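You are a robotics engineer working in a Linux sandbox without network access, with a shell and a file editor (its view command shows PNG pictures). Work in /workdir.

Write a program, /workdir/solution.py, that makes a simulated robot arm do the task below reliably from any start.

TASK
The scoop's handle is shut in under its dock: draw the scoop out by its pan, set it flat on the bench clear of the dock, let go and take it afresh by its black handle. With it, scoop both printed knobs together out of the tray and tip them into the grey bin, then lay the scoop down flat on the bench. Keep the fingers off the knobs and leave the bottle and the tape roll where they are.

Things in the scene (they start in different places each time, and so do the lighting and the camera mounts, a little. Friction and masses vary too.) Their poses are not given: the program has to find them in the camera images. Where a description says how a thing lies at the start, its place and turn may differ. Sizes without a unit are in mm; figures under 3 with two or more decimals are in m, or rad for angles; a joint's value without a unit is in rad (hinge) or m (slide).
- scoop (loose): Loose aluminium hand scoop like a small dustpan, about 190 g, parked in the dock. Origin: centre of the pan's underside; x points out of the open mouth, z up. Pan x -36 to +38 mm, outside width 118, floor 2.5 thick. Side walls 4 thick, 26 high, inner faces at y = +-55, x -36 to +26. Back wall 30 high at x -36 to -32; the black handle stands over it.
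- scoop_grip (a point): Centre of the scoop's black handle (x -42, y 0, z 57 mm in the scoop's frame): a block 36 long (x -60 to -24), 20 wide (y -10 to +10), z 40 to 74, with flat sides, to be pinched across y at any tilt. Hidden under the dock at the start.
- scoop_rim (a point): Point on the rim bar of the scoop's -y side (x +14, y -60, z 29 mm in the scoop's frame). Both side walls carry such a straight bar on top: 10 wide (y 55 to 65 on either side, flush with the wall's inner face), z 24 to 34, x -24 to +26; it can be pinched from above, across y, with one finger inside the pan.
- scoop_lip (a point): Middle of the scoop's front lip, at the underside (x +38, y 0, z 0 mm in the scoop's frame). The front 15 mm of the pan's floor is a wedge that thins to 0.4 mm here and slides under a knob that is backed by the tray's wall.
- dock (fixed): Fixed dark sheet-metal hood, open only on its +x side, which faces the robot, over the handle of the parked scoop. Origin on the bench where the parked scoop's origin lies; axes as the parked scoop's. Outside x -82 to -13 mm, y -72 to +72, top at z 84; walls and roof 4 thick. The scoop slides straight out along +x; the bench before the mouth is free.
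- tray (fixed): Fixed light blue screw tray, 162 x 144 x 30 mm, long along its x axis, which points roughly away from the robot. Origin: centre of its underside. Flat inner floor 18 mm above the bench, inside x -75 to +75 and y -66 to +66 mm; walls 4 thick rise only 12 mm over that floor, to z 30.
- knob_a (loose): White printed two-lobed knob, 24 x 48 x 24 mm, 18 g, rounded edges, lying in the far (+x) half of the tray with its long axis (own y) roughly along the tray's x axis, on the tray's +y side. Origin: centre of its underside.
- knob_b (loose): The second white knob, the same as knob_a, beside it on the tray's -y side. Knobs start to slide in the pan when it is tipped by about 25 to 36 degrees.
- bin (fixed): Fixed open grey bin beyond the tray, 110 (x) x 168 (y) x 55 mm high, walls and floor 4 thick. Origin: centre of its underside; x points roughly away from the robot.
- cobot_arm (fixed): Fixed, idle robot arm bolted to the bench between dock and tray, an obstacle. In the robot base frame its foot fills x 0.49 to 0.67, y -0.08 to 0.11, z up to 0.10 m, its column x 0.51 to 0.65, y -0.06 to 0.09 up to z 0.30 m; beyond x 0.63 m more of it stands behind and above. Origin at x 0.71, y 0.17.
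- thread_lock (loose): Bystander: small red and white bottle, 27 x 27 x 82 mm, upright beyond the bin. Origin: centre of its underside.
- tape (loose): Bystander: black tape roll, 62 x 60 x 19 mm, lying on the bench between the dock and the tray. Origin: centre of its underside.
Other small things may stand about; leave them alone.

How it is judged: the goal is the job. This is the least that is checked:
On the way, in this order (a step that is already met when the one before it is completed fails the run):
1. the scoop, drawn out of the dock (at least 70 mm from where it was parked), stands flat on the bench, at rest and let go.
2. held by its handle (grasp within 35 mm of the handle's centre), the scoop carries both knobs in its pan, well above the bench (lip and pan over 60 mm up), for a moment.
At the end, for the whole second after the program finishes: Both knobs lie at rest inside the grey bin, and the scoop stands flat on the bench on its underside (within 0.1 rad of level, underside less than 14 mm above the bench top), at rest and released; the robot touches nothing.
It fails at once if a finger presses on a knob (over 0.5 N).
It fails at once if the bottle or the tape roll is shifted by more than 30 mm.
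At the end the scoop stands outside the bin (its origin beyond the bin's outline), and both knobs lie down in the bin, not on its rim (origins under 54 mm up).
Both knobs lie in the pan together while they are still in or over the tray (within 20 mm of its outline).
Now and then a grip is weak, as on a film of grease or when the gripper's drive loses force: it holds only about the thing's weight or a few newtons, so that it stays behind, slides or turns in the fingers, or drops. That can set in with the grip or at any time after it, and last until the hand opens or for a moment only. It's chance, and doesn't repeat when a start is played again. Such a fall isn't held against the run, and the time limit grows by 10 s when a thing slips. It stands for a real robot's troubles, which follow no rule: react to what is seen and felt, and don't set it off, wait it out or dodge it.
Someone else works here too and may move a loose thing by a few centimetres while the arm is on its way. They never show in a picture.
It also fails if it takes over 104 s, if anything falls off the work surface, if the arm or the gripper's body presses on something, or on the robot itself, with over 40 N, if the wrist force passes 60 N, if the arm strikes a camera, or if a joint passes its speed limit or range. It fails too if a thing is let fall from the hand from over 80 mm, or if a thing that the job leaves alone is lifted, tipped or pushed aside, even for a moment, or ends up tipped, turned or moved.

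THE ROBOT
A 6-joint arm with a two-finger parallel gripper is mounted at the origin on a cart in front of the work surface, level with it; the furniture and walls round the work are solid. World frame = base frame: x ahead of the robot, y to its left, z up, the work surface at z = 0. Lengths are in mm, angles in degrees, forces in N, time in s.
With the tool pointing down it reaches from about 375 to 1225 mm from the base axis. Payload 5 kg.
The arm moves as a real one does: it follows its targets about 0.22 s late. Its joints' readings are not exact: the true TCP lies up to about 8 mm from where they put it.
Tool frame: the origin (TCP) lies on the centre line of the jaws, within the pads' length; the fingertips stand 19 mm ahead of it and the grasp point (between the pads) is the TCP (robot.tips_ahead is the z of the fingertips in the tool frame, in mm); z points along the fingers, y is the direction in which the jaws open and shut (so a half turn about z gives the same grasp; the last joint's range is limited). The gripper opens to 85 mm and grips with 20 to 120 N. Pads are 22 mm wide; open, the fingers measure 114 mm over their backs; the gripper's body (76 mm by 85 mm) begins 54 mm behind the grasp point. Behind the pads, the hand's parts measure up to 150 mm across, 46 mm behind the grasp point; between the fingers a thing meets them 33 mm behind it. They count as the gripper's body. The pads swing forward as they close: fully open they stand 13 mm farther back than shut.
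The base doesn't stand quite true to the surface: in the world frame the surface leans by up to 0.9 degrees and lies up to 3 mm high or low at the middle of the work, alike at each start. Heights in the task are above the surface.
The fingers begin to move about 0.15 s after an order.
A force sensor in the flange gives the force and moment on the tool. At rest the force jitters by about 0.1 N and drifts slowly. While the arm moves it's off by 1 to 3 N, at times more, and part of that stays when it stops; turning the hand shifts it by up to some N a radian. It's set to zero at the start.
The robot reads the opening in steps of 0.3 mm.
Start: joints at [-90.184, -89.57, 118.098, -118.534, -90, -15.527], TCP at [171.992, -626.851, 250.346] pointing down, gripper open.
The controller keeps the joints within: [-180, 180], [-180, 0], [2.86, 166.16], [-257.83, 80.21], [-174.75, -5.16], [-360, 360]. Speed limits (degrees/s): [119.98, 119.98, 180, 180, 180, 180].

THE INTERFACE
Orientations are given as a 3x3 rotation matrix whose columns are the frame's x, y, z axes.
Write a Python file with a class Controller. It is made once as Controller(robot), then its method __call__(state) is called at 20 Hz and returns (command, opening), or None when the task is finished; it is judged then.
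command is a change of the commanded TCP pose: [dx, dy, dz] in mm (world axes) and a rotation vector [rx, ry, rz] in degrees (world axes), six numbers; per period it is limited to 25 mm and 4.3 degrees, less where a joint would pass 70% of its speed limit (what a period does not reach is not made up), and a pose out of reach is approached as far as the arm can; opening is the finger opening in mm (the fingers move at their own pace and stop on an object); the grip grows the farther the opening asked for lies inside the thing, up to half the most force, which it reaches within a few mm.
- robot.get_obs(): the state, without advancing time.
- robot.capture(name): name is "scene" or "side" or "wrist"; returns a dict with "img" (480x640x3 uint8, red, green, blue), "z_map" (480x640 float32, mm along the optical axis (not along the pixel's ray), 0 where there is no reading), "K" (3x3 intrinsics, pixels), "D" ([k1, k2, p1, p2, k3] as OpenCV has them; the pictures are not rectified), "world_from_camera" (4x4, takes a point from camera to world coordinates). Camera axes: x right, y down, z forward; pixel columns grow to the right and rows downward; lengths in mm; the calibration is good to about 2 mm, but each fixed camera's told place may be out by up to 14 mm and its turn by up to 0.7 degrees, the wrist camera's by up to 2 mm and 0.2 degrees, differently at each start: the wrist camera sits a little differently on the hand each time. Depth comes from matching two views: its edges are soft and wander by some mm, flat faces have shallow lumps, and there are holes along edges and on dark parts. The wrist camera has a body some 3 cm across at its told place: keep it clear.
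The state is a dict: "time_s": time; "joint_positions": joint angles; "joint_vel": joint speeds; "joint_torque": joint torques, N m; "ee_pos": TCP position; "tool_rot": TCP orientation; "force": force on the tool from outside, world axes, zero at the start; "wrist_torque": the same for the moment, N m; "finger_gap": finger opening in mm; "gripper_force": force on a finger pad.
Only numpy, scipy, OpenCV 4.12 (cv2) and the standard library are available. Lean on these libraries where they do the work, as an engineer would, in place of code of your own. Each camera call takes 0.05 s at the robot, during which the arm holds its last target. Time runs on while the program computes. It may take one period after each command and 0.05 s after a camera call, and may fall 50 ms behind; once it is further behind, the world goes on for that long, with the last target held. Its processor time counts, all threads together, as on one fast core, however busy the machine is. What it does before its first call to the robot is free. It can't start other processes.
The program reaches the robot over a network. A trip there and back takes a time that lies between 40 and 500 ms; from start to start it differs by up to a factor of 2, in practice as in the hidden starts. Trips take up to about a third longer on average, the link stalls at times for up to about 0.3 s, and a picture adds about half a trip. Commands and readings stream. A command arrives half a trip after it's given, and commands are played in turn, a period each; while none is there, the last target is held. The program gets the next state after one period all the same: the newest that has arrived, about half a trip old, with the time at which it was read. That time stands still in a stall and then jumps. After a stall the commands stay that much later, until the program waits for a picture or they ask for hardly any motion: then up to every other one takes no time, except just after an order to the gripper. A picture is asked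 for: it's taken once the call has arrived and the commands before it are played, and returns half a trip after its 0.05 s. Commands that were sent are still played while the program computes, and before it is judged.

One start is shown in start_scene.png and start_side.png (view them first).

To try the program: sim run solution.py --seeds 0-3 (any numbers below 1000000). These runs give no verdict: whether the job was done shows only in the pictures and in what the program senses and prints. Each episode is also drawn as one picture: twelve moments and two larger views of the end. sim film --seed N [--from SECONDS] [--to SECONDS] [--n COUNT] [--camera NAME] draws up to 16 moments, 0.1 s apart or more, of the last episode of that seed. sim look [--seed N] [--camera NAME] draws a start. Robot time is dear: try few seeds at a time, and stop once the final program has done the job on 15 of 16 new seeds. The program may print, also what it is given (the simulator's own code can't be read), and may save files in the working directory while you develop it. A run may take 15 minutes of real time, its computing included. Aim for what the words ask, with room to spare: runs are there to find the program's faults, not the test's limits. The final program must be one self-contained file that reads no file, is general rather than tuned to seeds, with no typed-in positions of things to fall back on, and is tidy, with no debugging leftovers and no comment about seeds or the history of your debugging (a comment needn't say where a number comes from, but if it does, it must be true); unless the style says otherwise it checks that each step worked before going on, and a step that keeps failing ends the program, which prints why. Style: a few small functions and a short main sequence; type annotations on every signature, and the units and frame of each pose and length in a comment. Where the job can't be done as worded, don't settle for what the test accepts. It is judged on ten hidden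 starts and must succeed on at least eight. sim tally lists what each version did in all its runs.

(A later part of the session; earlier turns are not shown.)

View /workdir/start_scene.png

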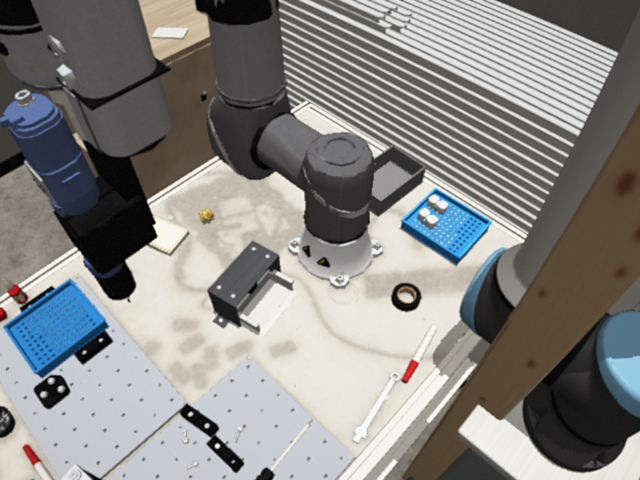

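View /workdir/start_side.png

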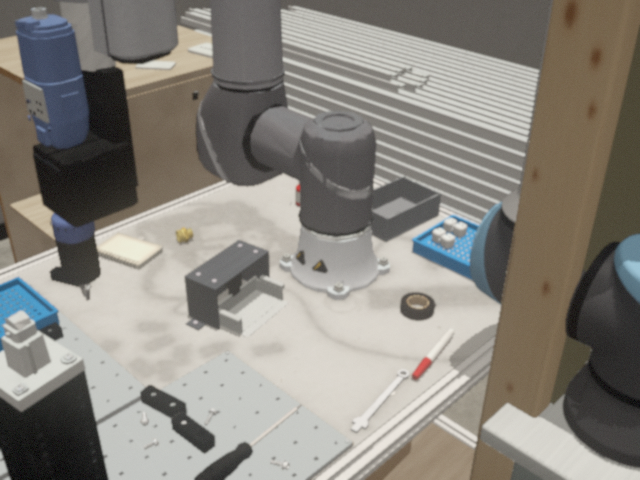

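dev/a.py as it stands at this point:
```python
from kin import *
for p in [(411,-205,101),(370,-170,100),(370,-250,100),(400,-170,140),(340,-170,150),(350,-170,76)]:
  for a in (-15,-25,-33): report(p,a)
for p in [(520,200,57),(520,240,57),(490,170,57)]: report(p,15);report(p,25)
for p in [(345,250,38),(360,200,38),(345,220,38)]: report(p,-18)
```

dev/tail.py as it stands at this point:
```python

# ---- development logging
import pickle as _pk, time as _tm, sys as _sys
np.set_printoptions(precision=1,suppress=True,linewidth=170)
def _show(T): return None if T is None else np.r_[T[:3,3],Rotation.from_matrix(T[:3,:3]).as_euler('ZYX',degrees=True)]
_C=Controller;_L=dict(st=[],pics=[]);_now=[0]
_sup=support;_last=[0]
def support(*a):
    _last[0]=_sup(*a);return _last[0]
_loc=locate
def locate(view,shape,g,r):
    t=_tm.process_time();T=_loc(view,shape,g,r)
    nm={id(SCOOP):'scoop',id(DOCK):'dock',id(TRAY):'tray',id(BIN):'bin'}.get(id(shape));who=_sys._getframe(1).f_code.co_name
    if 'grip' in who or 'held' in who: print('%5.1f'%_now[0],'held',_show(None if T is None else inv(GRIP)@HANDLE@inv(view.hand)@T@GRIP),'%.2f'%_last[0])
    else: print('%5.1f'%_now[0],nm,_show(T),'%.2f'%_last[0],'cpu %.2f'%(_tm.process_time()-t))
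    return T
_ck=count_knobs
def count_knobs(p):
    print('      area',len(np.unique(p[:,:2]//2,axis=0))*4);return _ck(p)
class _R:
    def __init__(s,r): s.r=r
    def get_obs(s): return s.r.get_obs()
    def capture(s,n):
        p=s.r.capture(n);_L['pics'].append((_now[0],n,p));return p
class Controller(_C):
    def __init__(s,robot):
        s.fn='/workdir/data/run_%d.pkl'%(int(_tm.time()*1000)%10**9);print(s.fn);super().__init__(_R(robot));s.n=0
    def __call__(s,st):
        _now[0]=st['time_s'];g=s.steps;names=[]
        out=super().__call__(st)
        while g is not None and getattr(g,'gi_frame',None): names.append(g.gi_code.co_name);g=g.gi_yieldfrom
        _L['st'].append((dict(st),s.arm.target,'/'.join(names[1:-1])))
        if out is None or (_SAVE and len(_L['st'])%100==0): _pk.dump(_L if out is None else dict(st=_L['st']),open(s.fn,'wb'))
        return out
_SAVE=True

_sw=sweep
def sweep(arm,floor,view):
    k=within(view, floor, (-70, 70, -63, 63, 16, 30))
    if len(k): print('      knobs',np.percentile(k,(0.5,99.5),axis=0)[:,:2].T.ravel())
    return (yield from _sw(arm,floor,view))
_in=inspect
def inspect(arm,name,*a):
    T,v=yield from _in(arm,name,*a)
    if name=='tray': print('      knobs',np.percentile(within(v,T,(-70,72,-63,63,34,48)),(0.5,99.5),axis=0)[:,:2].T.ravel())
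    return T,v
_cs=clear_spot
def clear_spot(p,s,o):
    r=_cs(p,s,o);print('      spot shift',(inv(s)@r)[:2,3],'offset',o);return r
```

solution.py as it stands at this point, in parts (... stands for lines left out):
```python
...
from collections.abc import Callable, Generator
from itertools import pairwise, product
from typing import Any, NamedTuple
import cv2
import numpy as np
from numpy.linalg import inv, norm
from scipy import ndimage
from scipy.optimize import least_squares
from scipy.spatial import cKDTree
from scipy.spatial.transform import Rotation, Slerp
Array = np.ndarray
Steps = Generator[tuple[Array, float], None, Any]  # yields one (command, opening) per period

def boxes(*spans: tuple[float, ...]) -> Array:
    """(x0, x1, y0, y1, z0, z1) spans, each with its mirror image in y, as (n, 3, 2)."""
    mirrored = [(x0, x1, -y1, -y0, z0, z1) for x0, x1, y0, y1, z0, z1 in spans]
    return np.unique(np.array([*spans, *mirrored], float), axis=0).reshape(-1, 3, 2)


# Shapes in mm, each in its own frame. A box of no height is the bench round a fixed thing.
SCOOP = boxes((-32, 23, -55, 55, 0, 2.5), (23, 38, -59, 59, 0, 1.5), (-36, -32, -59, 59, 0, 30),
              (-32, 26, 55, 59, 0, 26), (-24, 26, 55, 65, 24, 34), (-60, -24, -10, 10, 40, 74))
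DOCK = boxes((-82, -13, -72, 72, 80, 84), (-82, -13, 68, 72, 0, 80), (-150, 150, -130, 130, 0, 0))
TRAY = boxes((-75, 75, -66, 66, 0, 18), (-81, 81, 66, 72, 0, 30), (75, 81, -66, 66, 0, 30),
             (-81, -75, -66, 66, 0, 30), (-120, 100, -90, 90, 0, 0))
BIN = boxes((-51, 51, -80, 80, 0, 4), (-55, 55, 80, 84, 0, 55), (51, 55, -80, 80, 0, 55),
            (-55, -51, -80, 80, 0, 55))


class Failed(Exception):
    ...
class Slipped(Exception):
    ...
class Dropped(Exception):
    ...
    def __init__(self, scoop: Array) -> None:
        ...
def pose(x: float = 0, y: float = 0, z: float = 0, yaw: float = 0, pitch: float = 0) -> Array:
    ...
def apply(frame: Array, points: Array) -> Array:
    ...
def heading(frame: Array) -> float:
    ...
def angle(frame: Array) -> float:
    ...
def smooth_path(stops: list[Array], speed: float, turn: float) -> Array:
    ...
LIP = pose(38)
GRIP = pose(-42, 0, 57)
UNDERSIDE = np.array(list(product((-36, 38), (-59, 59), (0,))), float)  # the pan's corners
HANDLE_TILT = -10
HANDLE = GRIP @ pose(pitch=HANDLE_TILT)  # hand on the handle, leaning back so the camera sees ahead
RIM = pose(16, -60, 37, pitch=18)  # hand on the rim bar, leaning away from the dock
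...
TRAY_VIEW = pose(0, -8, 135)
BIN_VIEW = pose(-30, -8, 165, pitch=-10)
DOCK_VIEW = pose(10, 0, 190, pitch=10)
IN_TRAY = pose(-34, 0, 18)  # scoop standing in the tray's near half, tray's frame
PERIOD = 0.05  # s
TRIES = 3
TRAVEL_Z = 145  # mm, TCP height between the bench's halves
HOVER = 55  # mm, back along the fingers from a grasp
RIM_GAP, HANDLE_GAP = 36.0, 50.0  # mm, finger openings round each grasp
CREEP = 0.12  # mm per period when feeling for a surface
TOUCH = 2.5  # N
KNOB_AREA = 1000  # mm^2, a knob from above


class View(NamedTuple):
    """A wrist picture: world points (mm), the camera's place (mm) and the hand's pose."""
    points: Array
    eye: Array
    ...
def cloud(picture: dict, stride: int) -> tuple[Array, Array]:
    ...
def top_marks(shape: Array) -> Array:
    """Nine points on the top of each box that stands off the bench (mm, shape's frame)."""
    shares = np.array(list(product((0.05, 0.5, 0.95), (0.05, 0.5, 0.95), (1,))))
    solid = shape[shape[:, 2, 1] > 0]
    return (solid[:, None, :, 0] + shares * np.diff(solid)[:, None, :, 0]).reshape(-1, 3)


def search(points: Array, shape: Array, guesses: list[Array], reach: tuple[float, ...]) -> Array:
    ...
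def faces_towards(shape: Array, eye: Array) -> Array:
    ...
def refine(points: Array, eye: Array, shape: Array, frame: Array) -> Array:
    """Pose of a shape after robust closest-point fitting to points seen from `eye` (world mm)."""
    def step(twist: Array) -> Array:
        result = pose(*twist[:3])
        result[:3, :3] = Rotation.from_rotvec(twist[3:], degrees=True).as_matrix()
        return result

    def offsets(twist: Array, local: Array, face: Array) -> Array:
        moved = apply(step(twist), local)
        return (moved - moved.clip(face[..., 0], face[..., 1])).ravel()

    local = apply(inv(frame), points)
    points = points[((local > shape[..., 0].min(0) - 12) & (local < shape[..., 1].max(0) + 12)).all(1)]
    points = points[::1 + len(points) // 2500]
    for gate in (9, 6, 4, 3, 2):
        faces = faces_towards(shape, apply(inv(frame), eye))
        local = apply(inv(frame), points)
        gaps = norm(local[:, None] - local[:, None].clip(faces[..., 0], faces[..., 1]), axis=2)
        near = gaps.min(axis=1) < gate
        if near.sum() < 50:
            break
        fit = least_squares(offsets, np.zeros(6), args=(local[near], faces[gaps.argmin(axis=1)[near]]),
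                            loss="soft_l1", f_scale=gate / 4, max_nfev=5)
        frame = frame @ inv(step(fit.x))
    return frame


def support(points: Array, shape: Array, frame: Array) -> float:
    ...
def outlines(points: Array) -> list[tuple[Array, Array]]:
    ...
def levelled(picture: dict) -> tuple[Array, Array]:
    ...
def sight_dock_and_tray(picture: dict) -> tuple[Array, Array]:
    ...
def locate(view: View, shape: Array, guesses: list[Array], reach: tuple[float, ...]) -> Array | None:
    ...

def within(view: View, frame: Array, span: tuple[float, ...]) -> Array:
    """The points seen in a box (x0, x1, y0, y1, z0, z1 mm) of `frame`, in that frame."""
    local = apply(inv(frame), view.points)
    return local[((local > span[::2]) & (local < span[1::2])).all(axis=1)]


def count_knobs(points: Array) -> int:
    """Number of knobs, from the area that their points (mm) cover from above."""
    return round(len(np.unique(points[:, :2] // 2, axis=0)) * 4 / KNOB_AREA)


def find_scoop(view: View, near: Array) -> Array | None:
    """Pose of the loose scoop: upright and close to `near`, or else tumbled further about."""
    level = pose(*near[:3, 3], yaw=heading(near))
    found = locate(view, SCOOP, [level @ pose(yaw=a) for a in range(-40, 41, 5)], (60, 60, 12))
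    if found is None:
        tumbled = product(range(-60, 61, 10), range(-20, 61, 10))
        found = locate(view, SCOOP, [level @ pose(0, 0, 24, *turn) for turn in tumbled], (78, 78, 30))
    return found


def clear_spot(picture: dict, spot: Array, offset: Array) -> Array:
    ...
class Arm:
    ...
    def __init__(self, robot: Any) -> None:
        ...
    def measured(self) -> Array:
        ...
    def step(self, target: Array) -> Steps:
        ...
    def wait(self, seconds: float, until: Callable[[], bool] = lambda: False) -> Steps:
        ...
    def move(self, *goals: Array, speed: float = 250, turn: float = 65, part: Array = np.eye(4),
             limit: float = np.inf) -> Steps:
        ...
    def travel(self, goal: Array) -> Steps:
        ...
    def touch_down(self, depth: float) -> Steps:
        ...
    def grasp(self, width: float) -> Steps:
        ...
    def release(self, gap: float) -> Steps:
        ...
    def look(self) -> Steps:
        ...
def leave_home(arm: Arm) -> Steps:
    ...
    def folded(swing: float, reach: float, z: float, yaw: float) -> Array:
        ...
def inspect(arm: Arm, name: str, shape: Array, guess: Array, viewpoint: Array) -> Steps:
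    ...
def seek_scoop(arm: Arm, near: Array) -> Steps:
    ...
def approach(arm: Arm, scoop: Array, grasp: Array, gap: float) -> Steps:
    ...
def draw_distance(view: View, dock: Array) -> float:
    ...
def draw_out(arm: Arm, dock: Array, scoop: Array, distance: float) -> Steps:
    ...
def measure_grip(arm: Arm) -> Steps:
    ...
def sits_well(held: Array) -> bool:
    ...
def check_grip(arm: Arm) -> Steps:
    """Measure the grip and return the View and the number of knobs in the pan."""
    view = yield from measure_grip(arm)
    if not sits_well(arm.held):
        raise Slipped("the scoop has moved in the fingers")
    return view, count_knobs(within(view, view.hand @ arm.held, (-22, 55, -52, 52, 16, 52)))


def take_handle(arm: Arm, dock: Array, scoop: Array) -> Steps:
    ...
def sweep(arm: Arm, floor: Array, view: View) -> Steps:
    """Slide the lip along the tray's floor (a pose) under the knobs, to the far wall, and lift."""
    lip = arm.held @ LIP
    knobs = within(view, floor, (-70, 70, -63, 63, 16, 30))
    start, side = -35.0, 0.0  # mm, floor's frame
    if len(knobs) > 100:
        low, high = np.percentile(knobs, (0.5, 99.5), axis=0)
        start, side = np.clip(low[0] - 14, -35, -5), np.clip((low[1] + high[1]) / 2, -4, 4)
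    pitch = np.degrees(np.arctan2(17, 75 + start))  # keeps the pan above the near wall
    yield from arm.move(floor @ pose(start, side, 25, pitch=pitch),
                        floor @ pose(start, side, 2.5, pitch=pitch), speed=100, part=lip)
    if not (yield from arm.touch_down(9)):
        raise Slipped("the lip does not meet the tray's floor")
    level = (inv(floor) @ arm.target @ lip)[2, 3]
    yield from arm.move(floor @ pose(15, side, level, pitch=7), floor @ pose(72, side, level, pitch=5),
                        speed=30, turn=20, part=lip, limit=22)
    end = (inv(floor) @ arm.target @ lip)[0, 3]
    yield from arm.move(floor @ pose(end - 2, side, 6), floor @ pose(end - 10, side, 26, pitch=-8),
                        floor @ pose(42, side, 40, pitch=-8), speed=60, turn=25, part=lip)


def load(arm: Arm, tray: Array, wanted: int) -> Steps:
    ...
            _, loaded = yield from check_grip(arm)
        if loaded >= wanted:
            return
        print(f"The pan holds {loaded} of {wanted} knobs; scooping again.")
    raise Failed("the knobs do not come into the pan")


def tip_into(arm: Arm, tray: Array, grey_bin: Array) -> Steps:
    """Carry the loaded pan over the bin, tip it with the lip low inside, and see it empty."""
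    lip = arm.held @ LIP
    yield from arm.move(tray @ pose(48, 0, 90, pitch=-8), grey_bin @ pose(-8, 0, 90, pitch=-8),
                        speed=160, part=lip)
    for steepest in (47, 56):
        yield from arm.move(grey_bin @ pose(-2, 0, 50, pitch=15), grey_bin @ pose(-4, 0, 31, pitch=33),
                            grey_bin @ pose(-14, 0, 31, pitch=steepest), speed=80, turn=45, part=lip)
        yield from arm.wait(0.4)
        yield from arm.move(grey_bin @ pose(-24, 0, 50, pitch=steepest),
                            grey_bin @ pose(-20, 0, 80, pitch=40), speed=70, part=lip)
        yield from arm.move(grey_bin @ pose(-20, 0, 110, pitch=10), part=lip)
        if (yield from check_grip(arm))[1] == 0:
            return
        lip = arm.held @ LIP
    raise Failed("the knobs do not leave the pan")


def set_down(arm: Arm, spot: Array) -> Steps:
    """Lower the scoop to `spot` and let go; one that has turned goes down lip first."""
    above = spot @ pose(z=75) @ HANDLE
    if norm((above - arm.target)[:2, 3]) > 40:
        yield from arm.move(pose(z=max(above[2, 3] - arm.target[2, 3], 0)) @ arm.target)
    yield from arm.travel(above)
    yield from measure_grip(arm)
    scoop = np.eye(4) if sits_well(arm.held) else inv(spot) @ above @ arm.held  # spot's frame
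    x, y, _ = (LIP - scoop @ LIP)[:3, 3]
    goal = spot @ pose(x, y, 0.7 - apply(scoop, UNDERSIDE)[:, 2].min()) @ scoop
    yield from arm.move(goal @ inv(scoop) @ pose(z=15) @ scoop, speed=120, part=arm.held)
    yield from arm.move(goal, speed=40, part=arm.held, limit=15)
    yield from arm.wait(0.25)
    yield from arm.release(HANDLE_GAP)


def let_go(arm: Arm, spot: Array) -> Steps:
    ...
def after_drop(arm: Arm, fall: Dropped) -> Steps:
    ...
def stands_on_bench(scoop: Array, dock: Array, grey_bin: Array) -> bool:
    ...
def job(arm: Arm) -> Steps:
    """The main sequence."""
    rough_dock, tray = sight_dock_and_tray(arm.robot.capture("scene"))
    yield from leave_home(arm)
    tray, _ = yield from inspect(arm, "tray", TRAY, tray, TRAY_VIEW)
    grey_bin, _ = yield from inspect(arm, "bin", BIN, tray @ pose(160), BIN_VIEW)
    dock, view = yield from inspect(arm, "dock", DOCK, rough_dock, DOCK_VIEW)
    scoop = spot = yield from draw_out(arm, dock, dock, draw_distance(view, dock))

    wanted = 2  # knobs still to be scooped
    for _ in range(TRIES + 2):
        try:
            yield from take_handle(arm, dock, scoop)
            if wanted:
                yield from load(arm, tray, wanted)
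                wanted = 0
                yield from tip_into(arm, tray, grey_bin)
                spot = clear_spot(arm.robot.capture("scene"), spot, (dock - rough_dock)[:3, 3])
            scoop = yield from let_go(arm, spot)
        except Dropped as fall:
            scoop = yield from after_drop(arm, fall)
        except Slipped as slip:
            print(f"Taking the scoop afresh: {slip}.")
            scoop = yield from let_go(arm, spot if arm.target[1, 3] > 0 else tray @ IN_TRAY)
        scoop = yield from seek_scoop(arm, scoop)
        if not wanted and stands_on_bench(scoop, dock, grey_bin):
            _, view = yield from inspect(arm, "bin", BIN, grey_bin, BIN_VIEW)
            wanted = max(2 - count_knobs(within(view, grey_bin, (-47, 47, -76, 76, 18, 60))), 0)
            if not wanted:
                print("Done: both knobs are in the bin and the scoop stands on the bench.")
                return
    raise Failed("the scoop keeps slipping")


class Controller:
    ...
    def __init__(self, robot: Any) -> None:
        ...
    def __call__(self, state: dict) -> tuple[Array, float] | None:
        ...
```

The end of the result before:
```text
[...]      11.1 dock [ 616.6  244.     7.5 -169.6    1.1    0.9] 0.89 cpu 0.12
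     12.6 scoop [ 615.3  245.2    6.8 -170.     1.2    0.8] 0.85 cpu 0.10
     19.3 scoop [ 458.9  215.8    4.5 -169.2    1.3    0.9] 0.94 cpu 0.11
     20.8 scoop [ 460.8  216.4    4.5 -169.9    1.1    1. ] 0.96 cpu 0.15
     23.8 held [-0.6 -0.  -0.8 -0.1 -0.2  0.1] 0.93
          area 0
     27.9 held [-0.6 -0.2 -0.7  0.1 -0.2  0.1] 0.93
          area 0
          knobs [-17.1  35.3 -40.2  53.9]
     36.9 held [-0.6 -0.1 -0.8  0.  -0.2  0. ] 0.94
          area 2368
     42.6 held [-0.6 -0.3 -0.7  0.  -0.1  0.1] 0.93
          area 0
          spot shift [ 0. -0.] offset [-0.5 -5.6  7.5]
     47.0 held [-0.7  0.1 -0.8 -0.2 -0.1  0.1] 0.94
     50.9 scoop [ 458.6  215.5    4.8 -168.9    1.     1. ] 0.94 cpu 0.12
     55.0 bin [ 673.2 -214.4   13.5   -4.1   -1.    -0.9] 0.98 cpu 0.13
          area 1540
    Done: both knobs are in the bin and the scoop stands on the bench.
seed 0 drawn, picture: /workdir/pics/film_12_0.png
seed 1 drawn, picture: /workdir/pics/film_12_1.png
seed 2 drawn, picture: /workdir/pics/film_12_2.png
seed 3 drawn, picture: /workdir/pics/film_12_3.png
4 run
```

```bash
cd /workdir/dev; cat > a.py <<'E'
import pickle,cv2,numpy as np
rows=[]
for f,ts in (('217976313',(5.2,11.2,27.6,36.8,56.1)),('217976351',(5.2,11,28.1,37.2,56)),('217976311',(5.2,11.1,27.9,36.9,55)),('217976565',(5.2,10.6,26.8,35.7,53.2))):
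    L=pickle.load(open('../data/run_%s.pkl'%f,'rb'))
    rows.append(np.hstack([cv2.resize(min(L['pics'],key=lambda p:abs(p[0]-t))[2]['img'][...,::-1],(400,300),interpolation=cv2.INTER_AREA) for t in ts]))
cv2.imwrite('../pics/w.png',np.vstack(rows))
E
python3 a.py
```

View /workdir/pics/w.png

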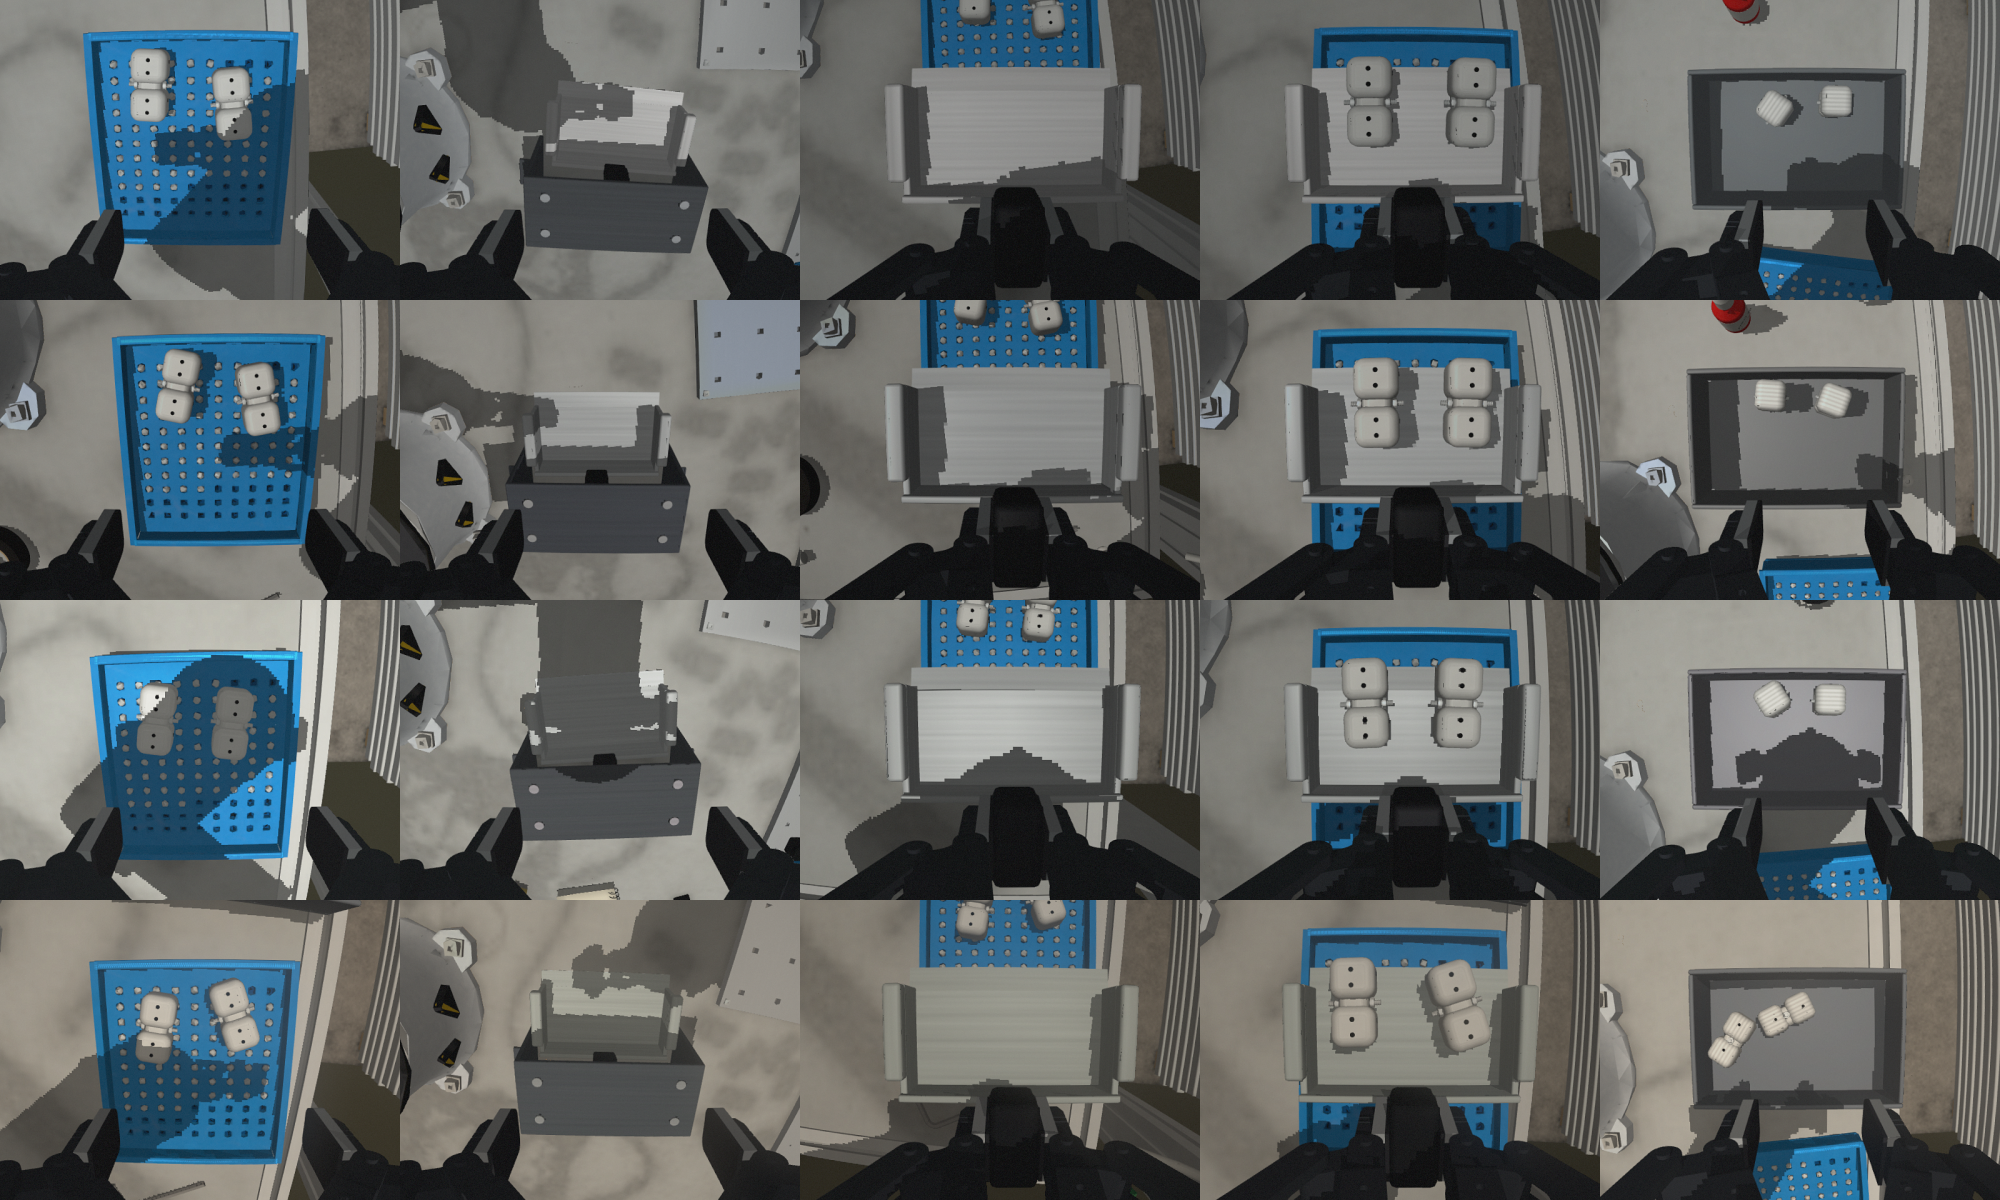

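```bash
cd /workdir; python3 - <<'E'
s=open('solution.py').read()
a=s.index("def count_knobs");b=s.index("def find_scoop")
s=s[:a]+'''def lumps(view: View, floor: Array, span: tuple[float, ...]) -> Array:
    """(x, y, height) mm of the 2 mm cells that knobs cover in a span (x0, x1, y0, y1) of a floor."""
    points = within(view, floor, (*span, 14, 56))
    heights = np.zeros((np.diff(span)[::2] // 2 + 1).astype(int))
    np.maximum.at(heights, tuple(((points[:, :2] - span[::2]) // 2).astype(int).T), points[:, 2])
    solid = ndimage.binary_opening(ndimage.binary_closing(heights > 0), np.ones((5, 5)))
    return np.column_stack([np.argwhere(solid) * 2 + span[::2] + 1, heights[solid]])


def count_knobs(view: View, floor: Array, span: tuple[float, ...]) -> int:
    """Number of knobs in a span of a floor, by their volume, so whichever way up they are."""
    return round(lumps(view, floor, span)[:, 2].sum() * 4 / KNOB_VOLUME)


'''+s[b:]
s=s.replace("KNOB_AREA = 1000  # mm^2, a knob from above","KNOB_VOLUME = 26000  # mm^3")
s=s.replace("count_knobs(within(view, view.hand @ arm.held, (-22, 55, -52, 52, 16, 52)))","count_knobs(view, view.hand @ arm.held @ pose(z=2.5), (-26, 58, -54, 54))")
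s=s.replace("count_knobs(within(view, grey_bin, (-47, 47, -76, 76, 18, 60)))","count_knobs(view, grey_bin @ pose(z=4), (-50, 50, -78, 78))")
s=s.replace('''    knobs = within(view, floor, (-70, 70, -63, 63, 16, 30))
''','''    knobs = lumps(view, floor, (-40, 74, -68, 68))
''').replace('''    if len(knobs) > 100:
        low, high = np.percentile(knobs, (0.5, 99.5), axis=0)
''','''    if len(knobs):
        low, high = knobs.min(axis=0), knobs.max(axis=0)
''')
a=s.index("def tip_into");b=s.index("def set_down")
s=s[:a]+'''def tip_into(arm: Arm, tray: Array, grey_bin: Array) -> Steps:
    """Lower the loaded pan into the bin, tip it and draw it back from under the knobs."""
    def lip_at(x: float, z: float, pitch: float) -> Array:
        return grey_bin @ pose(x, 0, z, pitch=pitch)

    lip = arm.held @ LIP
    yield from arm.move(tray @ pose(48, 0, 90, pitch=-8), lip_at(15, 90, -8), speed=160, part=lip)
    for low in (13, 36):  # mm; a second tip stays above a knob that already lies there
        yield from arm.move(lip_at(27, 62, 12), lip_at(30, low + 6, 18), lip_at(28, low, 32),
                            lip_at(5, low, 41), lip_at(-14, low, 53), speed=60, turn=35, part=lip)
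        yield from arm.wait(0.2)
        yield from arm.move(lip_at(-26, low + 20, 53), lip_at(-26, 80, 45), speed=80, part=lip)
        yield from arm.move(lip_at(-10, 110, 10), part=lip)
        if (yield from check_grip(arm))[1] == 0:
            return
        lip = arm.held @ LIP
    raise Failed("the knobs do not leave the pan")


'''+s[b:]
open('solution.py','w').write(s)
t=open('dev/tail.py').read()
t=t.replace('''def count_knobs(p):
    print('      area',len(np.unique(p[:,:2]//2,axis=0))*4);return _ck(p)''','''def count_knobs(*a):
    l=lumps(*a)
    if len(l): print('      knobs %.2f'%(l[:,2].sum()*4/KNOB_VOLUME),l.min(0),l.max(0))
    return _ck(*a)''')
t=t.replace('''    k=within(view, floor, (-70, 70, -63, 63, 16, 30))
    if len(k): print('      knobs',np.percentile(k,(0.5,99.5),axis=0)[:,:2].T.ravel())''','''    k=lumps(view, floor, (-40,74,-68,68))
    if len(k): print('      strip',k.min(0),k.max(0))''')
t=t.replace("print('      knobs',np.percentile(within(v,T,(-70,72,-63,63,34,48)),(0.5,99.5),axis=0)[:,:2].T.ravel())","count_knobs(v,T@pose(z=18),(-74,74,-66,66))")
open('dev/tail.py','w').write(t)
E
cat > dev/c.py <<'E'
import sys;src=open('/workdir/solution.py').read()
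import pickle,glob,time
def run(src):
  G={};exec(src,G);globals().update({k:v for k,v in G.items() if k not in('src',)})
  np.set_printoptions(precision=1,suppress=True,linewidth=170)
  def show(T): return None if T is None else np.r_[T[:3,3],Rotation.from_matrix(T[:3,:3]).as_euler('ZYX',degrees=True)]
  for f in sorted(glob.glob('../data/run_*')):
    L=pickle.load(open(f,'rb'));P=[p for t,n,p in L['pics']]
    V=lambda p:View(cloud(p,2)[0],p['world_from_camera'][:3,3],None)
    d,tr=sight_dock_and_tray(P[1]);v=V(P[4]);t=time.process_time()
    T=locate(v,DOCK,[d@pose(yaw=a) for a in range(-20,21,4)],(42,42,12));t=time.process_time()-t
    S=find_scoop(V(P[5]),T)
    T2=locate(V(P[2]),TRAY,[tr@pose(yaw=a) for a in range(-20,21,4)],(42,42,12))
    B=locate(V(P[3]),BIN,[T2@pose(160,yaw=a) for a in range(-20,21,4)],(42,42,12))
    l=lumps(V(P[2]),T2@pose(z=18),(-74,74,-66,66))
    b=[lumps(V(p),B@pose(z=4),(-50,50,-78,78))[:,2].sum()*4/KNOB_VOLUME for t_,n,p in L['pics'] if 52<t_<57]
    print(show(inv(T)@S),'%.2f %.2f'%(support(v.points,DOCK,T),t),show(T2),'%.2f'%(l[:,2].sum()*4/KNOB_VOLUME),l.min(0),l.max(0),np.array(b)*10)
run(src);print()
run(src.replace("(9, 6, 4, 3, 2)","(9, 9, 6, 6, 4, 3, 2)"));print()
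run(src.replace("max_nfev=5","max_nfev=15"));print()
run(src.replace("(0.05, 0.5, 0.95), (0.05, 0.5, 0.95)","(0.01, 0.5, 0.99), (0.01, 0.5, 0.99)"))
E
cd dev; OMP_NUM_THREADS=1 python3 c.py
```

```text
[ 2.7  1.8 -1.   1.1 -0.2 -0.2] 1.00 0.12 [ 469.2 -209.4    6.8   -2.9   -1.1   -1.1] 2.05 [ 15. -43.   0.] [65.  41.  26.1] [21.1]
[ 1.1 -1.4 -0.6 -0.5  0.1 -0.2] 0.89 0.07 [ 483.3 -226.6    9.8    0.6   -1.    -1. ] 2.04 [  7. -37.   0.] [59.  41.  26.3] [22.7]
[ 5.2 -6.1 -0.4 -2.9  0.2 -0.3] 1.00 0.07 [ 494.3 -239.8   10.    -5.3   -1.1   -0.8] 2.00 [  9. -41.   0.] [67.  39.  26.3] [22.5]
[ 0.3 -2.5 -0.7 -6.7  0.1 -0.2] 0.56 0.11 [ 474.9 -201.9    8.5   -5.2   -1.2   -1.2] 1.96 [ 13. -41.   0.] [69.  43.  26.4] [22.1]
[ 1.8  0.8 -0.6 -0.3  0.1 -0.2] 1.00 0.12 [ 434.2 -228.6    8.7    4.9   -0.8   -1.1] 1.98 [ 11. -43.  14.] [65.  39.  26.6] [19.]

[ 2.9  1.6 -1.   0.5 -0.2 -0.2] 1.00 0.14 [ 469.2 -209.3    6.8   -3.    -1.1   -1.1] 2.04 [ 15. -43.   0.] [65.  41.  26.1] [20.9]
[ 1.1 -1.3 -0.7 -0.4 -0.1 -0.2] 0.89 0.13 [ 483.5 -225.9    9.8    1.4   -0.9   -1. ] 2.01 [  7. -39.   0.] [59.  39.  26.3] [23.1]
[ 5.3 -6.2 -0.4 -2.9  0.1 -0.2] 1.00 0.09 [ 494.4 -239.7   10.    -5.8   -1.1   -0.8] 1.99 [  9. -41.   0.] [67.  39.  26.3] [22.4]
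Traceback (most recent call last):
  File "/workdir/dev/c.py", line 19, in <module>
    run(src.replace("(9, 6, 4, 3, 2)","(9, 9, 6, 6, 4, 3, 2)"));print()
    ~~~^^^^^^^^^^^^^^^^^^^^^^^^^^^^^^^^^^^^^^^^^^^^^^^^^^^^^^^^
  File "/workdir/dev/c.py", line 12, in run
    S=find_scoop(V(P[5]),T)
  File "<string>", line 273, in find_scoop
TypeError: 'NoneType' object is not subscriptable
```

```bash
cd /workdir/dev; cat > d.py <<'E'
exec(open('/workdir/solution.py').read())
import pickle,glob
ims=[[],[]]
for f in sorted(glob.glob('../data/run_*'))[:5]:
    L=pickle.load(open(f,'rb'));P=[p for t,n,p in L['pics']]
    V=lambda p:View(cloud(p,1)[0],p['world_from_camera'][:3,3],None)
    d,tr=sight_dock_and_tray(P[1])
    for r,(v,S,g,zz) in enumerate(((V(P[4]),DOCK,d,(70,90)),(V(P[2]),TRAY,tr,(14,34)))):
        T0=search(v.points,S,[g@pose(yaw=a) for a in range(-20,21,4)],(42,42,12));T=refine(v.points,v.eye,S,T0)
        print(r,(inv(T)@T0)[:3,3].round(1),round(heading(T0)-heading(T),1),round(heading(g)-heading(T),1))
        q=apply(inv(T),v.points);q=q[(abs(q[:,:2])<99).all(1)&(q[:,2]>zz[0])&(q[:,2]<zz[1]+30)];q=q[np.argsort(q[:,2])]
        im=np.zeros((400,400,3),np.uint8);c=cv2.applyColorMap(np.clip((q[:,2]-zz[0])/20*255,0,255).astype(np.uint8),cv2.COLORMAP_TURBO)[:,0]
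        im[(200-q[:,0]*2).astype(int),(200-q[:,1]*2).astype(int)]=c
        for b in S[S[:,2,1]>0]: cv2.rectangle(im,(int(200-2*b[1,0]),int(200-2*b[0,0])),(int(200-2*b[1,1]),int(200-2*b[0,1])),(255,255,255))
        ims[r].append(im)
cv2.imwrite('../pics/w.png',np.vstack([np.hstack(i) for i in ims]))
E
python3 d.py
```

View /workdir/pics/w.png

```text
0 [ 4.1 -2.7  3.5] -0.2 -0.2
1 [ 1.2 -2.8 -0.9] 0.8 0.8
0 [-0.1 -4.9 -1.4] -2.2 -2.2
1 [-2.5  0.2 -3.7] 2.2 -1.8
0 [ 2.6 -0.6 -1. ] -0.9 3.1
1 [-4.4  1.9 -3.9] 3.7 -0.3
0 [-1.9 -4.1  0. ] -2.5 -6.5
1 [-0.3 -0.8 -2.5] -0.5 -0.5
0 [-1.5  0.9 -0.6] -1.3 2.7
1 [-3.6 -0.6 -2.7] 0.3 0.3
```

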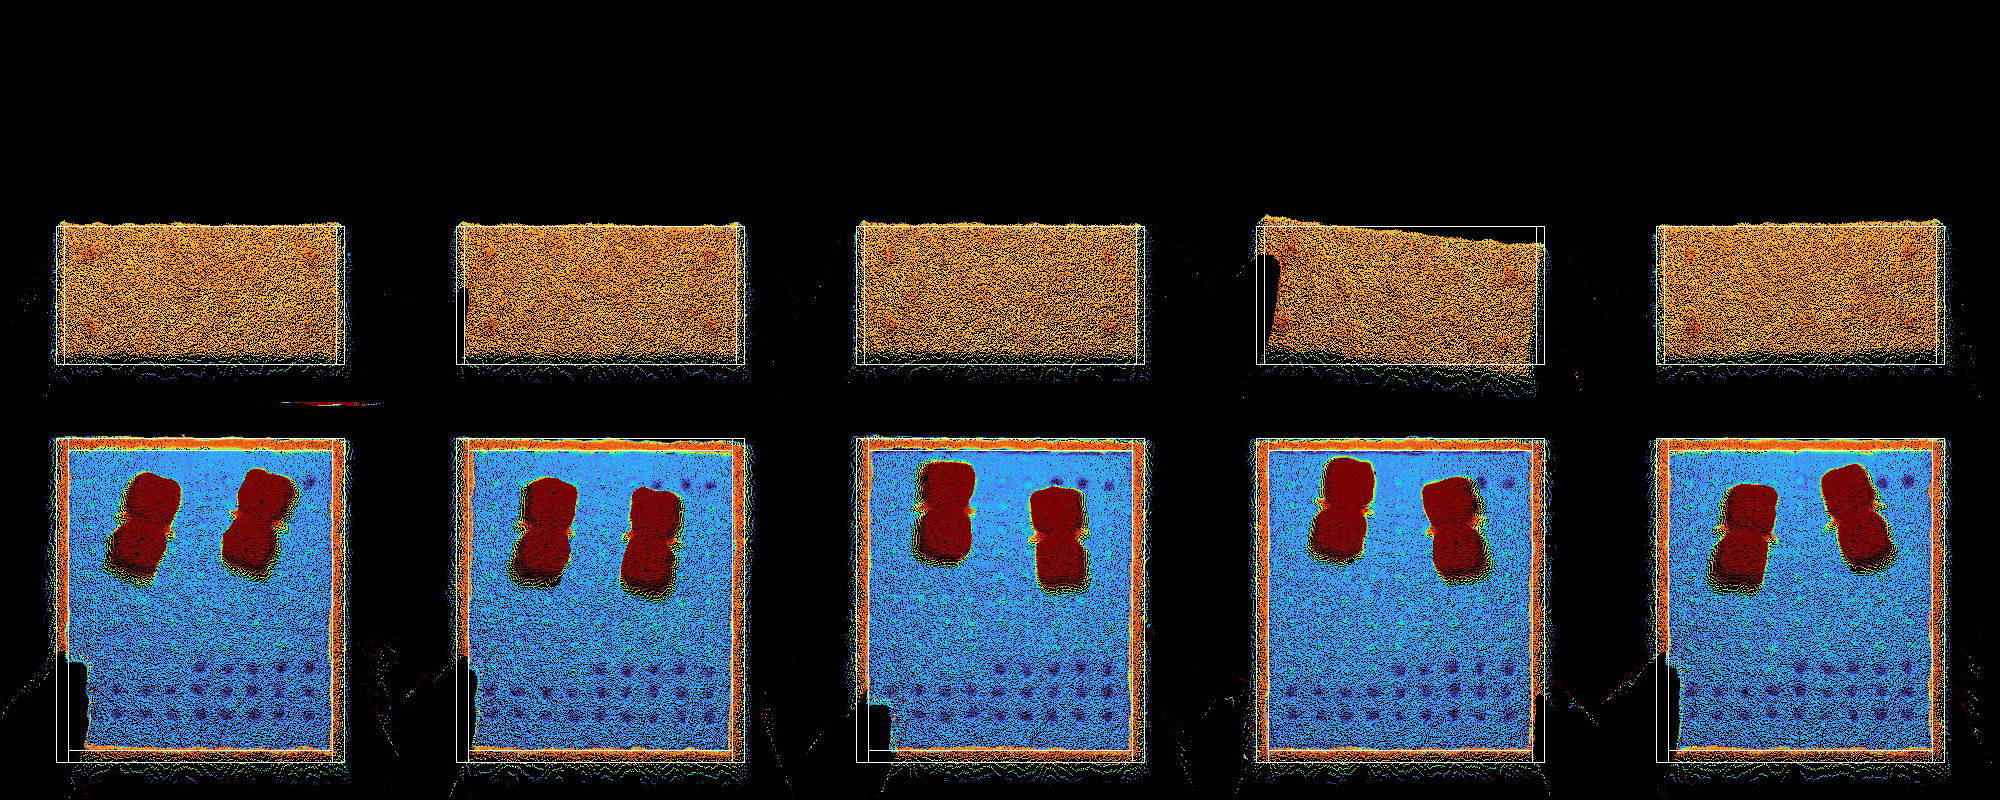

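```bash
cd /workdir/dev; python3 - <<'E'
s=open('c.py').read()
s=s[:s.index("run(src);print()")]
s=s.replace("S=find_scoop(V(P[5]),T)","S=find_scoop(V(P[5]),d)").replace("show(inv(T)@S),'%.2f %.2f'%(support(v.points,DOCK,T),t)","show(inv(T)@S) if T is not None else None,T is not None and '%.2f %.2f'%(support(v.points,DOCK,T),t)")
s+='''
a=src.replace("max_nfev=5","x_scale=5, max_nfev=6")
run(a);print()
run(a.replace("(9, 6, 4, 3, 2)","(9, 9, 6, 6, 4, 4, 3, 2)"));print()
b=a.replace("(0.05, 0.5, 0.95), (0.05, 0.5, 0.95)","(0.02, 0.5, 0.98), (0.02, 0.5, 0.98)").replace("(9, 6, 4, 3, 2)","(9, 9, 6, 6, 4, 4, 3, 2)").replace("2500","4000")
run(b)
for f in sorted(glob.glob('../data/run_*')):
    P,C=levelled(pickle.load(open(f,'rb'))['pics'][1][2]);k=(P[:,0]>320)&(P[:,0]<480)&(P[:,1]>-30)&(P[:,1]<130);e=(P[:,0]>340)&(P[:,0]<420)&(P[:,1]>150)&(P[:,1]<300)
    print([(P[k,2]>h).sum() for h in (6,8,10,12,14,16)],np.percentile(P[e,2],[0,50,99,100]))
'''
open('c.py','w').write(s)
E
OMP_NUM_THREADS=1 python3 c.py
```

```text
[ 2.7  1.8 -1.   1.  -0.1 -0.2] 1.00 0.08 [ 469.2 -209.4    6.8   -2.9   -1.1   -1.1] 2.05 [ 15. -43.   0.] [65.  41.  26.1] [21.1]
[ 1.1 -1.4 -0.7 -0.3  0.1 -0.2] 0.89 0.08 [ 483.3 -226.6    9.8    0.6   -1.    -1. ] 2.04 [  7. -37.   0.] [59.  41.  26.3] [22.7]
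[ 5.4 -6.1 -0.4 -2.6  0.2 -0.1] 1.00 0.07 [ 494.3 -239.8   10.    -5.3   -1.1   -0.8] 2.00 [  9. -41.   0.] [67.  39.  26.3] [22.5]
[ 0.2 -2.4 -0.7 -6.7  0.1 -0.3] 0.56 0.08 [ 474.9 -201.9    8.5   -5.2   -1.2   -1.2] 1.96 [ 13. -41.   0.] [69.  43.  26.4] [22.1]
[ 1.9  0.7 -0.6 -0.2  0.1 -0.3] 1.00 0.07 [ 434.2 -228.6    8.7    4.9   -0.8   -1.1] 1.98 [ 11. -43.  14.] [65.  39.  26.6] [19.]

[ 2.9  1.4 -1.   0.5 -0.1 -0.2] 1.00 0.10 [ 469.2 -209.3    6.8   -3.    -1.1   -1.1] 2.04 [ 15. -43.   0.] [65.  41.  26.1] [21.]
[ 1.  -1.4 -0.7 -0.4  0.1 -0.2] 0.89 0.10 [ 483.4 -226.     9.8    1.2   -0.9   -1. ] 1.99 [  7. -37.   0.] [59.  39.  26.3] [22.7]
[ 5.3 -6.2 -0.4 -2.8  0.2 -0.2] 1.00 0.10 [ 494.4 -239.7   10.    -5.8   -1.1   -0.8] 1.99 [  9. -41.   0.] [67.  39.  26.3] [22.4]
None False [ 474.9 -201.9    8.5   -5.2   -1.2   -1.2] 1.98 [ 13. -41.   0.] [69.  43.  26.4] [22.1]
[ 1.8  0.8 -0.6 -0.2  0.1 -0.3] 1.00 0.10 [ 434.2 -228.6    8.7    4.9   -0.8   -1.1] 1.98 [ 11. -43.  14.] [65.  39.  26.6] [18.9]

[ 2.9  1.3 -1.  -0.1 -0.1 -0.2] 1.00 0.12 [ 469.2 -209.1    6.8   -2.9   -1.1   -1.1] 2.01 [ 15. -43.   0.] [63.  41.  26.1] [20.9]
[ 1.9 -0.6 -0.6  1.3  0.1 -0.2] 0.93 0.12 [ 483.5 -226.7    9.8    1.    -1.    -1. ] 2.03 [  7. -37.   0.] [59.  41.  26.3] [22.7]
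[ 5.4 -6.  -0.4 -2.7  0.1 -0.2] 1.00 0.12 [ 494.4 -239.9   10.    -5.6   -1.1   -0.8] 2.00 [  9. -41.   0.] [67.  39.  26.3] [22.5]
None False [ 474.8 -201.9    8.5   -5.1   -1.1   -1.1] 1.98 [ 13. -41.   0.] [69.  43.  26.4] [22.1]
[ 1.5  1.3 -0.6 -0.3  0.1 -0.3] 1.00 0.12 [ 434.2 -228.6    8.7    4.9   -0.9   -1.1] 1.97 [ 11.  -43.   14.1] [65.  39.  26.5] [19.]
[np.int64(668), np.int64(576), np.int64(494), np.int64(390), np.int64(274), np.int64(154)] [-7.5 -1.1  3.8  7. ]
[np.int64(502), np.int64(438), np.int64(364), np.int64(298), np.int64(202), np.int64(115)] [-8.  -1.2  3.7  7.3]
[np.int64(638), np.int64(534), np.int64(473), np.int64(396), np.int64(296), np.int64(194)] [-10.4  -1.9   3.    4.4]
[np.int64(529), np.int64(461), np.int64(391), np.int64(321), np.int64(245), np.int64(146)] [-10.2  -0.4   5.3   7.4]
[np.int64(519), np.int64(450), np.int64(366), np.int64(278), np.int64(173), np.int64(82)] [-7.4 -0.7  4.5  7.1]
```

```bash
cd /workdir/dev; python3 - <<'E'
s=open('c.py').read()
s=s[:s.index("a=src.replace")]
s+='''
a=src.replace("max_nfev=5","x_scale=5, max_nfev=6").replace("(-82, -13, 68, 72, 0, 80), ","").replace("(9, 6, 4, 3, 2)","(9, 9, 6, 6, 4, 4, 3, 2)").replace("2500","4000")
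run(a);print()
run(a.replace("(-150, 150, -130, 130, 0, 0)","(-110, 100, -90, 90, 0, 0)").replace("80, 84)","83, 84)"))
'''
open('c.py','w').write(s)
E
OMP_NUM_THREADS=1 python3 c.py
```

```text
[ 0.4 -5.6 -1.  -9.3 -0.1 -0.2] 0.78 0.12 [ 469.2 -209.1    6.8   -2.9   -1.1   -1.1] 2.01 [ 15. -43.   0.] [63.  41.  26.1] [21.1]
[ 1.1 -1.4 -0.6 -3.1  0.1 -0.2] 0.89 0.19 [ 483.4 -226.7    9.8    0.7   -1.    -1. ] 2.04 [  7. -37.   0.] [59.  41.  26.3] [22.6]
[  2.4 -11.8  -0.4  -7.    0.1  -0.2] 1.00 0.17 [ 494.4 -239.9   10.    -5.7   -1.1   -0.8] 1.99 [  9. -41.   0.] [67.  39.  26.3] [22.3]
[ 1.   5.  -0.8 -4.6 -0.  -0.2] 0.78 0.12 [ 474.8 -201.9    8.5   -5.1   -1.1   -1.1] 1.98 [ 13. -41.   0.] [69.  43.  26.4] [22.1]
[ 1.3 -0.9 -0.5 -1.1  0.1 -0.2] 1.00 0.11 [ 434.2 -228.6    8.7    4.9   -0.9   -1.1] 1.97 [ 11.  -43.   14.1] [65.  39.  26.5] [19.]

[ 1.  -0.4 -1.1  0.1 -0.1 -0.2] 1.00 0.13 [ 469.2 -209.1    6.8   -2.9   -1.1   -1.1] 2.01 [ 15. -43.   0.] [63.  41.  26.1] [21.1]
[-3.   1.8 -0.7  1.6  0.1 -0.2] 1.00 0.21 [ 483.4 -226.7    9.8    0.7   -1.    -1. ] 2.04 [  7. -37.   0.] [59.  41.  26.3] [22.6]
[ -7.5 -14.3  -0.5  -5.9   0.1  -0.2] 0.67 0.12 [ 494.4 -239.9   10.    -5.7   -1.1   -0.8] 1.99 [  9. -41.   0.] [67.  39.  26.3] [22.3]
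[-9.6  1.6 -0.8 -2.1 -0.  -0.2] 0.67 0.11 [ 474.8 -201.9    8.5   -5.1   -1.1   -1.1] 1.98 [ 13. -41.   0.] [69.  43.  26.4] [22.1]
[-1.3 -4.4 -0.6 -1.5  0.1 -0.2] 1.00 0.11 [ 434.2 -228.6    8.7    4.9   -0.9   -1.1] 1.97 [ 11.  -43.   14.1] [65.  39.  26.5] [19.]
```

```bash
cd /workdir; python3 - <<'E'
s=open('solution.py').read()
s=s.replace("(-150, 150, -130, 130, 0, 0)","BENCH").replace("(-120, 100, -90, 90, 0, 0)","BENCH")
s=s.replace("# Shapes in mm, each in its own frame. A box of no height is the bench round a fixed thing.\n","# Shapes in mm, each in its own frame.\nBENCH = (-999, 999, -999, 999, 0, 0)\n")
s=s.replace('''    local = apply(inv(frame), points)
    points = points[((local > shape[..., 0].min(0) - 12) & (local < shape[..., 1].max(0) + 12)).all(1)]
    points = points[::1 + len(points) // 2500]
    for gate in (9, 6, 4, 3, 2):''','''    local, marks = apply(inv(frame), points), top_marks(shape)
    points = points[((local > marks.min(0) - (25, 25, 99)) & (local < marks.max(0) + 25)).all(axis=1)]
    points = points[::1 + len(points) // 4000]
    for gate in (9, 6, 6, 4, 3, 2):''').replace("max_nfev=5","x_scale=5, max_nfev=6")
open('solution.py','w').write(s)
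s=open('dev/c.py').read()
s=s[:s.index("a=src.replace")]
s+='''
run(src);print()
run(src.replace("(9, 6, 6, 4, 3, 2)","(9, 9, 6, 6, 4, 4,4,4, 3, 2)"));print()
run(src.replace("(-82, -13, 68, 72, 0, 80), ",""))
'''
open('dev/c.py','w').write(s)
E
cd dev;OMP_NUM_THREADS=1 python3 c.py
```

```text
[ 0.5  2.7 -2.4  1.6  1.3 -0.2] 1.00 0.09 [ 469.3 -209.2    6.8   -2.9   -1.1   -1.1] 2.00 [ 15. -43.   0.] [63.  41.  26.1] [21.]
[ 0.3 -0.3 -2.1  1.9  1.8 -0.1] 0.93 0.09 [ 482.9 -227.1    9.8    0.7   -1.    -1. ] 2.00 [  7. -37.   0.] [59.  41.  26.2] [23.1]
[ 3.9 -4.8 -1.7 -1.6  1.5 -0.1] 1.00 0.09 [ 494.3 -240.    10.    -6.    -1.1   -0.8] 1.97 [  9.  -41.   14.1] [67.  39.  26.3] [22.6]
[ 0.5  0.6 -1.9  0.8  1.3 -0.2] 0.70 0.11 [ 474.5 -201.8    8.5   -5.2   -1.1   -1.1] 1.98 [ 13. -41.   0.] [71.  41.  26.4] [22.2]
[-0.2  1.4 -1.8 -0.2  1.6 -0.4] 1.00 0.11 [ 433.9 -228.6    8.8    4.6   -0.9   -1.1] 1.97 [ 11. -43.   0.] [67.  39.  26.5] [19.]

[ 0.5  2.7 -2.4  1.6  1.3 -0.2] 1.00 0.18 [ 469.4 -209.2    6.8   -2.9   -1.1   -1.1] 2.00 [ 15. -43.   0.] [63.  41.  26.1] [21.]
[ 0.2 -0.3 -2.1  1.8  1.8 -0.1] 0.89 0.19 [ 482.9 -227.2    9.8    0.7   -1.    -1. ] 2.00 [  7. -37.   0.] [59.  41.  26.2] [22.9]
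[ 3.8 -4.8 -1.7 -1.7  1.5 -0.2] 1.00 0.12 [ 494.3 -240.    10.    -6.    -1.1   -0.8] 1.97 [  9.  -41.   14.1] [67.  39.  26.3] [22.2]
[ 0.5  0.6 -1.9  0.8  1.3 -0.2] 0.70 0.13 [ 474.5 -201.8    8.5   -5.2   -1.1   -1.1] 1.98 [ 13. -41.   0.] [71.  41.  26.4] [22.2]
[-0.2  1.4 -1.8 -0.3  1.6 -0.4] 1.00 0.15 [ 433.9 -228.6    8.8    4.6   -0.9   -1.1] 1.97 [ 11. -43.   0.] [67.  39.  26.5] [19.1]

[ 0.2  2.7 -2.6  1.4  1.5 -0.3] 1.00 0.08 [ 469.3 -209.2    6.8   -2.9   -1.1   -1.1] 2.00 [ 15. -43.   0.] [63.  41.  26.1] [21.]
[ 0.4  0.3 -2.1  2.2  1.8 -0.2] 1.00 0.08 [ 482.9 -227.1    9.8    0.7   -1.    -1. ] 2.00 [  7. -37.   0.] [59.  41.  26.2] [23.1]
[ 3.3 -4.8 -2.  -1.8  1.8 -0.2] 1.00 0.08 [ 494.3 -240.    10.    -6.    -1.1   -0.8] 1.97 [  9.  -41.   14.1] [67.  39.  26.3] [22.6]
[ 0.1  0.5 -2.4  0.5  1.8 -0.4] 0.78 0.07 [ 474.5 -201.8    8.5   -5.2   -1.1   -1.1] 1.98 [ 13. -41.   0.] [71.  41.  26.4] [22.2]
[-0.4  1.7 -1.9 -0.3  1.7 -0.2] 1.00 0.08 [ 433.9 -228.6    8.8    4.6   -0.9   -1.1] 1.97 [ 11. -43.   0.] [67.  39.  26.5] [19.]
```

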